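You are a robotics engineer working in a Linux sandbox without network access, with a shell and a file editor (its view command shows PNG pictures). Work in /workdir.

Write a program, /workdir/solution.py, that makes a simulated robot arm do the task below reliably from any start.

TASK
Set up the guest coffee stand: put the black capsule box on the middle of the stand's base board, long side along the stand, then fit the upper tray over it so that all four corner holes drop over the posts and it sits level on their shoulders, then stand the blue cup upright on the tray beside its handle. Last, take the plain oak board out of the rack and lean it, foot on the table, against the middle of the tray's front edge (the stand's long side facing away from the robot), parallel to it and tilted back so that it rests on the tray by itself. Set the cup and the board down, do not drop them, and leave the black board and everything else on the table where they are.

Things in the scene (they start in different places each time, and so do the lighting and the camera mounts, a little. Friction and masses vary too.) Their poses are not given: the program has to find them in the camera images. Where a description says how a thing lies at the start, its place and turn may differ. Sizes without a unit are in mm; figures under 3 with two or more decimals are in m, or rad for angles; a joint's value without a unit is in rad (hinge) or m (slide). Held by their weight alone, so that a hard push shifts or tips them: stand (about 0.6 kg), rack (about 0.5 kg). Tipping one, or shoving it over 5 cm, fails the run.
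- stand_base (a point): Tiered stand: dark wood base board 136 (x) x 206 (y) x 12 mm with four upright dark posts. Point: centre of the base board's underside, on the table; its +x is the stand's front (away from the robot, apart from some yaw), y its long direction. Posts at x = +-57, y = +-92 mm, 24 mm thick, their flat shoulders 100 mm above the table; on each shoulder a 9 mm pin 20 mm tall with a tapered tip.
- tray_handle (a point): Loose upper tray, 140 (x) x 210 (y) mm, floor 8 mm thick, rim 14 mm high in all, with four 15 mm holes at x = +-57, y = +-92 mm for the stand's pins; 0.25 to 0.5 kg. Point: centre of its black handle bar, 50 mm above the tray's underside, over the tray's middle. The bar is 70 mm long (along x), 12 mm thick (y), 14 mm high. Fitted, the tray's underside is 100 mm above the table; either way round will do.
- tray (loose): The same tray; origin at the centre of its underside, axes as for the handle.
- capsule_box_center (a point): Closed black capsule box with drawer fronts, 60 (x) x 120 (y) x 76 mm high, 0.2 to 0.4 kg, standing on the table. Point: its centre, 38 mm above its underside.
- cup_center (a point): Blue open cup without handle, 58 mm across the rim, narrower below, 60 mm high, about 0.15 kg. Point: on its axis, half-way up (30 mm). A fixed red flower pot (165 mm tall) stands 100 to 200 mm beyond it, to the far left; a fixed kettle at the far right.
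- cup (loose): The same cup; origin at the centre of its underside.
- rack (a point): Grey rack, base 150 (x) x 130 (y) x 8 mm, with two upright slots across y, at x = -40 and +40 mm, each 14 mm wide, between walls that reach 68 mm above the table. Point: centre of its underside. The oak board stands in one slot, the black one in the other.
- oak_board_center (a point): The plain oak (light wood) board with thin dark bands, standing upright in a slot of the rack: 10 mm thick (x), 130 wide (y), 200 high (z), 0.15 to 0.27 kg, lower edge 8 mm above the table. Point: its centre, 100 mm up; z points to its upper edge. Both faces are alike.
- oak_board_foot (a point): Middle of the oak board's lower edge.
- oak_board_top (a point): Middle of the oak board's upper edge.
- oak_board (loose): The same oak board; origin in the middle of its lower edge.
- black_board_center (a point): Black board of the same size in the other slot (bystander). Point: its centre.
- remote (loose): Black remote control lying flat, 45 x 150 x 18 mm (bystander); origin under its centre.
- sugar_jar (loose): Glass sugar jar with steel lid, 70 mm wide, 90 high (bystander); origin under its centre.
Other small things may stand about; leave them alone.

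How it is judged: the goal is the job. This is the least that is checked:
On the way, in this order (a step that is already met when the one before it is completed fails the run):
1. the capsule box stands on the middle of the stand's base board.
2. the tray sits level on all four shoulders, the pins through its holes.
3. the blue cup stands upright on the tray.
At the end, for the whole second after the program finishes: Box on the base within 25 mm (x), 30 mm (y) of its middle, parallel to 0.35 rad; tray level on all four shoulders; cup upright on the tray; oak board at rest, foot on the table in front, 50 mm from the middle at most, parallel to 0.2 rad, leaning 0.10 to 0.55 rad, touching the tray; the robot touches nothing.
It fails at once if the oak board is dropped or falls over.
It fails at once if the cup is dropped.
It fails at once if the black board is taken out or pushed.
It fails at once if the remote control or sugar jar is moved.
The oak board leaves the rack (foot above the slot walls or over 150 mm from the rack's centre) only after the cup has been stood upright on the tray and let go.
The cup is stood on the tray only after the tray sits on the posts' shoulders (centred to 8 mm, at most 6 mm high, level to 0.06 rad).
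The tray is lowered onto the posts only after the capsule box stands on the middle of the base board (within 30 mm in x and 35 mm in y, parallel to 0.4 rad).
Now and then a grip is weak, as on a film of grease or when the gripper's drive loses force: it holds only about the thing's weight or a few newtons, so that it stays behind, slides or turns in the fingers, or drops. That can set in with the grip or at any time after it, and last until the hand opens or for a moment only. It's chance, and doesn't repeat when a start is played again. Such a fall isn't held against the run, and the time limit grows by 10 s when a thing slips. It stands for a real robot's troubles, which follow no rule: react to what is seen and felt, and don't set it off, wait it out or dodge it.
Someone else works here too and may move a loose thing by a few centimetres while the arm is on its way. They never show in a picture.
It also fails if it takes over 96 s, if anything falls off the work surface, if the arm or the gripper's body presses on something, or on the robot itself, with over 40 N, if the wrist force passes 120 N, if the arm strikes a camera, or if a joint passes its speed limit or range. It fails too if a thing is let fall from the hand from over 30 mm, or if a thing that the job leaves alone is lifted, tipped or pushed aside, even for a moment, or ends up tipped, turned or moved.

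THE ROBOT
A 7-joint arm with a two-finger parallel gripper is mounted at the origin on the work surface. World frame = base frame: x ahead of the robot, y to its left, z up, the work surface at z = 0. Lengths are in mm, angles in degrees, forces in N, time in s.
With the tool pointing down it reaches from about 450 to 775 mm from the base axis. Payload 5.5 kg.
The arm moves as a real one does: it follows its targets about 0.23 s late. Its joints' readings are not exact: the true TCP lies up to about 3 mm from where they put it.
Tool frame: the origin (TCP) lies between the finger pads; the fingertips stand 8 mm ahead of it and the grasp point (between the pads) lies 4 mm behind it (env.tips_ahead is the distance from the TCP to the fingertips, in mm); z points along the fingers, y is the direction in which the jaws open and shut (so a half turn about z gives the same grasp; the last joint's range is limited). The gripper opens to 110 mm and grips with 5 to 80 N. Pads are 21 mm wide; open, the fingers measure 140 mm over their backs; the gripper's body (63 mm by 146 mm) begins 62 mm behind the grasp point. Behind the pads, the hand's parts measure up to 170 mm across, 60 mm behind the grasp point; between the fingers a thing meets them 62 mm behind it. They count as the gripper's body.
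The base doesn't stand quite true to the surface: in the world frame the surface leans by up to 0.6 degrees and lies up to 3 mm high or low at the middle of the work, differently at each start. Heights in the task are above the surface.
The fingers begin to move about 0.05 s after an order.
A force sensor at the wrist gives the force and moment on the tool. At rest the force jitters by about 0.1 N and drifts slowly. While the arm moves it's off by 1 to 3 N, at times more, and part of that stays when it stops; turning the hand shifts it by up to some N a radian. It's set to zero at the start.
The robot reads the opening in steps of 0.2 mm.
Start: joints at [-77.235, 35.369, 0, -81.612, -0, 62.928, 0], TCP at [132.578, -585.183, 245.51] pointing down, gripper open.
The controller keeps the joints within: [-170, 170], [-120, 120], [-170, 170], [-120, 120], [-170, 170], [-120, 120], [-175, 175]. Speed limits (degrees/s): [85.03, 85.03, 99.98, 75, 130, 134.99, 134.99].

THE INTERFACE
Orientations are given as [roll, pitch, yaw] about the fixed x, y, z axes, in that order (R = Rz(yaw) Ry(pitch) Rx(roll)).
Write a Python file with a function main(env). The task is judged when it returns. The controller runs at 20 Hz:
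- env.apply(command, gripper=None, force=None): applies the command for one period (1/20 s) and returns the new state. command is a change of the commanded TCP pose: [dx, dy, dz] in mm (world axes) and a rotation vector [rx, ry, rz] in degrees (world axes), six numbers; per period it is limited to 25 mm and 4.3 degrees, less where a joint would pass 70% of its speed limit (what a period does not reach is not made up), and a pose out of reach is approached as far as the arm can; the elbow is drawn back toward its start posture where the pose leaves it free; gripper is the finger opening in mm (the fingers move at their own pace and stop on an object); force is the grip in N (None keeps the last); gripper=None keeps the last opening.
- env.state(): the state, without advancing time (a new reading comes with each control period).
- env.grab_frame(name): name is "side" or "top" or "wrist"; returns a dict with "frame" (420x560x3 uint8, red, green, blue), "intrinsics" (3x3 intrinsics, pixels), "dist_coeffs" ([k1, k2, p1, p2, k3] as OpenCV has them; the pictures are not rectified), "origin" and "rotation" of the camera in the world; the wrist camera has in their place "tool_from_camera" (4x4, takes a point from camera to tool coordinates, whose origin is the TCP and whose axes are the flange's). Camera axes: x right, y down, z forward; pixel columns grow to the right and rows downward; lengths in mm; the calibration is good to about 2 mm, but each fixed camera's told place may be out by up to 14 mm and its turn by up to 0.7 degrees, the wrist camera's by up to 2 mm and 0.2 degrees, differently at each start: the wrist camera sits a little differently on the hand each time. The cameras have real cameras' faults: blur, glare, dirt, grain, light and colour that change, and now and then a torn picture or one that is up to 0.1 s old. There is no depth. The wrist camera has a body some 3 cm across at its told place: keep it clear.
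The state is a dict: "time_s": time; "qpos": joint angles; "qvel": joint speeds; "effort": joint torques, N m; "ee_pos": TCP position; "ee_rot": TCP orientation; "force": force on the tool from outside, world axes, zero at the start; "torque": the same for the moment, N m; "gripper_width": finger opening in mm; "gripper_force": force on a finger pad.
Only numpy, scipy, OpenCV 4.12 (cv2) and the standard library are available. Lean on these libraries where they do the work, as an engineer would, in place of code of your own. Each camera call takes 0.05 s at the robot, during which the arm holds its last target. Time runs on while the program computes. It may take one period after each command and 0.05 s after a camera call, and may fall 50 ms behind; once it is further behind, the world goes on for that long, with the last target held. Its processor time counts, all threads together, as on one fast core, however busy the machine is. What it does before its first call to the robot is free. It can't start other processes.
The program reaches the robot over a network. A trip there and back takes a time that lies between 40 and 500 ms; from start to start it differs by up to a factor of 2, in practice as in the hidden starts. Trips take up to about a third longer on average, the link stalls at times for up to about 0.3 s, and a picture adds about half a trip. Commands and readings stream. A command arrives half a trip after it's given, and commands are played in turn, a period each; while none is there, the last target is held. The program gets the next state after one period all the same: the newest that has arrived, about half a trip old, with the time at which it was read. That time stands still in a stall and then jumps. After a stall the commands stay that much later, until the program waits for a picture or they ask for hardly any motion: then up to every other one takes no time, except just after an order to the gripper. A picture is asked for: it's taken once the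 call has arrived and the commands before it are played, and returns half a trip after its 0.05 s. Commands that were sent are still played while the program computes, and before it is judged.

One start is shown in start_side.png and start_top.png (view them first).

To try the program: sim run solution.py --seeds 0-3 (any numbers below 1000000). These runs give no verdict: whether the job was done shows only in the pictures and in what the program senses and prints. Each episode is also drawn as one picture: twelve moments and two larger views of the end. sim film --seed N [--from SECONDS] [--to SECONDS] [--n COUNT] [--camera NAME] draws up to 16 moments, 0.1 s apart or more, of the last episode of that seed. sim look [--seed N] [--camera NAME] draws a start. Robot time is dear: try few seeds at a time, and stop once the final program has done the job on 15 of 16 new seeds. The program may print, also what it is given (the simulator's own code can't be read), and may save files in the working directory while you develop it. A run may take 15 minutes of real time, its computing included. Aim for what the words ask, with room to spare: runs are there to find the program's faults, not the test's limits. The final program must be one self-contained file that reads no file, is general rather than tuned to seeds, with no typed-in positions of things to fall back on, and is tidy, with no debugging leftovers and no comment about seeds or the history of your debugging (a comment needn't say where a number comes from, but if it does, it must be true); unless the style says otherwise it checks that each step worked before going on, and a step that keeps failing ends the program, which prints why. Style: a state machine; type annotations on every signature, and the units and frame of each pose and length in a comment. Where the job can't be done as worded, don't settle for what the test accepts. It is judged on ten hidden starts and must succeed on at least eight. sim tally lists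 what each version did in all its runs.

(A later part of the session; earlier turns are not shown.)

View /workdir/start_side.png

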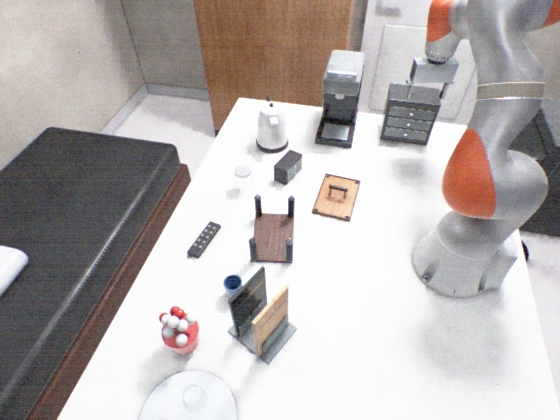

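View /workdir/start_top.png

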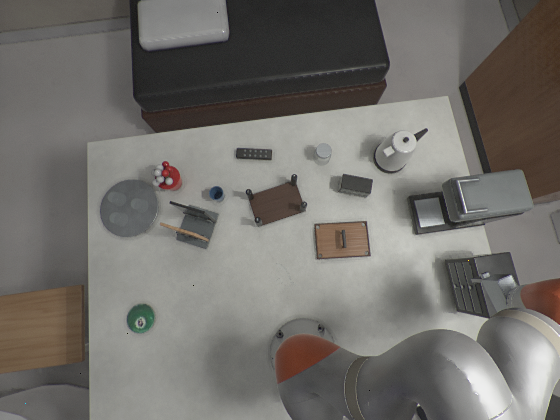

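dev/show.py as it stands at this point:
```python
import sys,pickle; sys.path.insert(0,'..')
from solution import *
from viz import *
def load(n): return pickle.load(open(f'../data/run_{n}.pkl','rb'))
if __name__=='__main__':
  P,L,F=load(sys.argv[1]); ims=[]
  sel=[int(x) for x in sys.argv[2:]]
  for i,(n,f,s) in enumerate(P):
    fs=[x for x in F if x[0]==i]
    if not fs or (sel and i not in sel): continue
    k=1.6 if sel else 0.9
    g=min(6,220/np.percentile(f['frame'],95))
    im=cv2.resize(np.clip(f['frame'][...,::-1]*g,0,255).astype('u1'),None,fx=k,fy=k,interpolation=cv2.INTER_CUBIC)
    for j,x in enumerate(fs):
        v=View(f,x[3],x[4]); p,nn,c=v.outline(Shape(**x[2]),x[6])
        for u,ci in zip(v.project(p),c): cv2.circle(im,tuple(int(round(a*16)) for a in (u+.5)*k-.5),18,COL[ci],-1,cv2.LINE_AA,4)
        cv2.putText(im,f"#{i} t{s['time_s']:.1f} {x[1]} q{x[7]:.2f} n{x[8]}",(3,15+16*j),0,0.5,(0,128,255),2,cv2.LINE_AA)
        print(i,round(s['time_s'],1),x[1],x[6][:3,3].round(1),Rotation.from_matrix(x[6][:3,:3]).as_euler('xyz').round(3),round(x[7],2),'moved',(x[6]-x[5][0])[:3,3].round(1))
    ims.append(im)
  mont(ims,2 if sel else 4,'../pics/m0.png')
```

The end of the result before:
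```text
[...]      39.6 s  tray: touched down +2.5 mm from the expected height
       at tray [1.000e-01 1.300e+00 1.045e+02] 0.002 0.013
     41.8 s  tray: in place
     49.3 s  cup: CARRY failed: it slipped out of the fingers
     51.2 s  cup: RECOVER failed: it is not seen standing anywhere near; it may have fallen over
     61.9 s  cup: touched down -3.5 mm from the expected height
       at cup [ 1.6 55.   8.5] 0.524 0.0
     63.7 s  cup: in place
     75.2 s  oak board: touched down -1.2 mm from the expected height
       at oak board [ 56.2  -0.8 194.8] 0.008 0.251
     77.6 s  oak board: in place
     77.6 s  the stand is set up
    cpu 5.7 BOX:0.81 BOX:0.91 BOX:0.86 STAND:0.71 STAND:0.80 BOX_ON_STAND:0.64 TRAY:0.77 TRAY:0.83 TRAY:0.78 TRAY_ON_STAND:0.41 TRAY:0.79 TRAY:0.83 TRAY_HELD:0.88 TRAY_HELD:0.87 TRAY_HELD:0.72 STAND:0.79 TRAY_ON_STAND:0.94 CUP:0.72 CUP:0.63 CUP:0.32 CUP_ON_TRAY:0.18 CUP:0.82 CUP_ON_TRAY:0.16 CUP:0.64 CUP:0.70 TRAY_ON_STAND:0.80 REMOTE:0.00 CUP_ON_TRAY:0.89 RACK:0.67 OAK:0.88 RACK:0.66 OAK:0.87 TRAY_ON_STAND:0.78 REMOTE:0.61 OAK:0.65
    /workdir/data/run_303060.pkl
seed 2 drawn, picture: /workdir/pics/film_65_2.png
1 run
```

```bash
cd /workdir/dev; python3 show.py 311518 4 5 6 7 | tail -4; mv ../pics/m0.png ../pics/a.png; python3 show.py 303060 | sed -n 9,30p
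```

View /workdir/pics/a.png

View /workdir/pics/m0.png

```text
4 13.1 BOX [ 6.398e+02 -1.013e+02 -3.000e-01] [ 0.     0.    -0.766] 0.34 moved [ 76.4 -45.4  -0.3]
5 14.1 BOX [637.8 -98.4  -0.9] [ 0.     0.    -0.643] 0.36 moved [ 74.4 -42.6  -0.9]
6 15.2 BOX [ 6.228e+02 -9.790e+01 -1.000e-01] [ 0.    -0.    -0.147] 0.36 moved [ 59.4 -42.   -0.1]
7 16.2 BOX [ 653.7 -245.4   -0. ] [-0.    -0.    -0.103] 0.43 moved [ 9.030e+01 -1.896e+02 -1.000e-01]
10 28.8 TRAY [ 419.9 -245.5   -6.1] [-0.    -0.001 -0.229] 0.78 moved [  2.5 -83.   -1.3]
10 28.8 TRAY_ON_STAND [487.9  -7.2  93.3] [ 0.008 -0.004 -0.215] 0.41 moved [ 31.7 -29.9  -1.8]
11 30.5 TRAY [ 420.5 -245.9   -4.3] [ 0.006 -0.004 -0.23 ] 0.79 moved [ 0.6 -0.4  1.8]
12 31.8 TRAY [ 420.  -245.9   -4.1] [ 0.011 -0.006 -0.231] 0.83 moved [-0.5 -0.   0.2]
13 36.4 TRAY_HELD [421.1  29.6 142.6] [ 0.    -0.002 -0.218] 0.88 moved [ 0.1 -0.6 -0.4]
13 36.4 TRAY_HELD [421.1  29.6 142.5] [ 0.    -0.003 -0.218] 0.87 moved [ 0.1 -0.6  6.5]
13 36.4 TRAY_HELD [421.2  31.2 136.5] [ 0.001  0.004 -0.218] 0.72 moved [0.2 1.  7.5]
13 36.4 STAND [455.9  23.7  -4.9] [ 0.     0.    -0.218] 0.79 moved [-0.4  1.  -0. ]
14 41.7 TRAY_ON_STAND [456.3  24.9  99.7] [ 0.013 -0.002 -0.216] 0.94 moved [0.4 1.2 4.5]
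15 43.7 CUP [630.9 189.5  -0.7] [-0.  0.  0.] 0.72 moved [-4.1 -0.1  0.1]
16 45.2 CUP [ 6.304e+02  1.887e+02 -4.000e-01] [-0.  0. -0.] 0.63 moved [-0.6 -0.8  0.3]
17 51.1 CUP [413.6 -21.2  -4.9] [-0.     0.     0.293] 0.32 moved [ -62.5 -105.5    0. ]
17 51.1 CUP_ON_TRAY [461.5  34.3 107.6] [-0.     0.    -0.218] 0.18 moved [ 5.6 10.7 -0. ]
18 52.0 CUP [635.4 -43.4  -4.9] [0.    0.    0.293] 0.82 moved [ 1.593e+02 -1.277e+02 -1.000e-01]
18 52.0 CUP_ON_TRAY [464.8  11.6 107.7] [ 0.     0.    -0.218] 0.16 moved [  9.  -12.1  -0. ]
19 53.6 CUP [635.4 -40.2  -4.9] [0.    0.    0.293] 0.64 moved [-0.   3.2  0. ]
20 54.8 CUP [631.6 -39.6  -4.7] [-0.    -0.     0.293] 0.7 moved [-3.8  0.6  0.1]
21 59.5 TRAY_ON_STAND [456.2  30.5  99.4] [-0.    -0.    -0.217] 0.8 moved [-0.   5.6 -0.3]
21 59.5 REMOTE [766.   87.2  -0.8] [0.    0.    0.484] 0.0 moved [0. 0. 0.]
22 63.7 CUP_ON_TRAY [469.6  83.8 107.8] [-0.     0.     0.307] 0.89 moved [ 1.3 -1.3  0.5]
23 65.5 RACK [467.3 399.6   1.2] [-0.007 -0.001 -0.14 ] 0.67 moved [-2.6 -0.6  2. ]
23 65.5 OAK [427.7 402.6   9.2] [ 0.    -0.001 -0.144] 0.88 moved [ 0.1 -2.5 -0. ]
```

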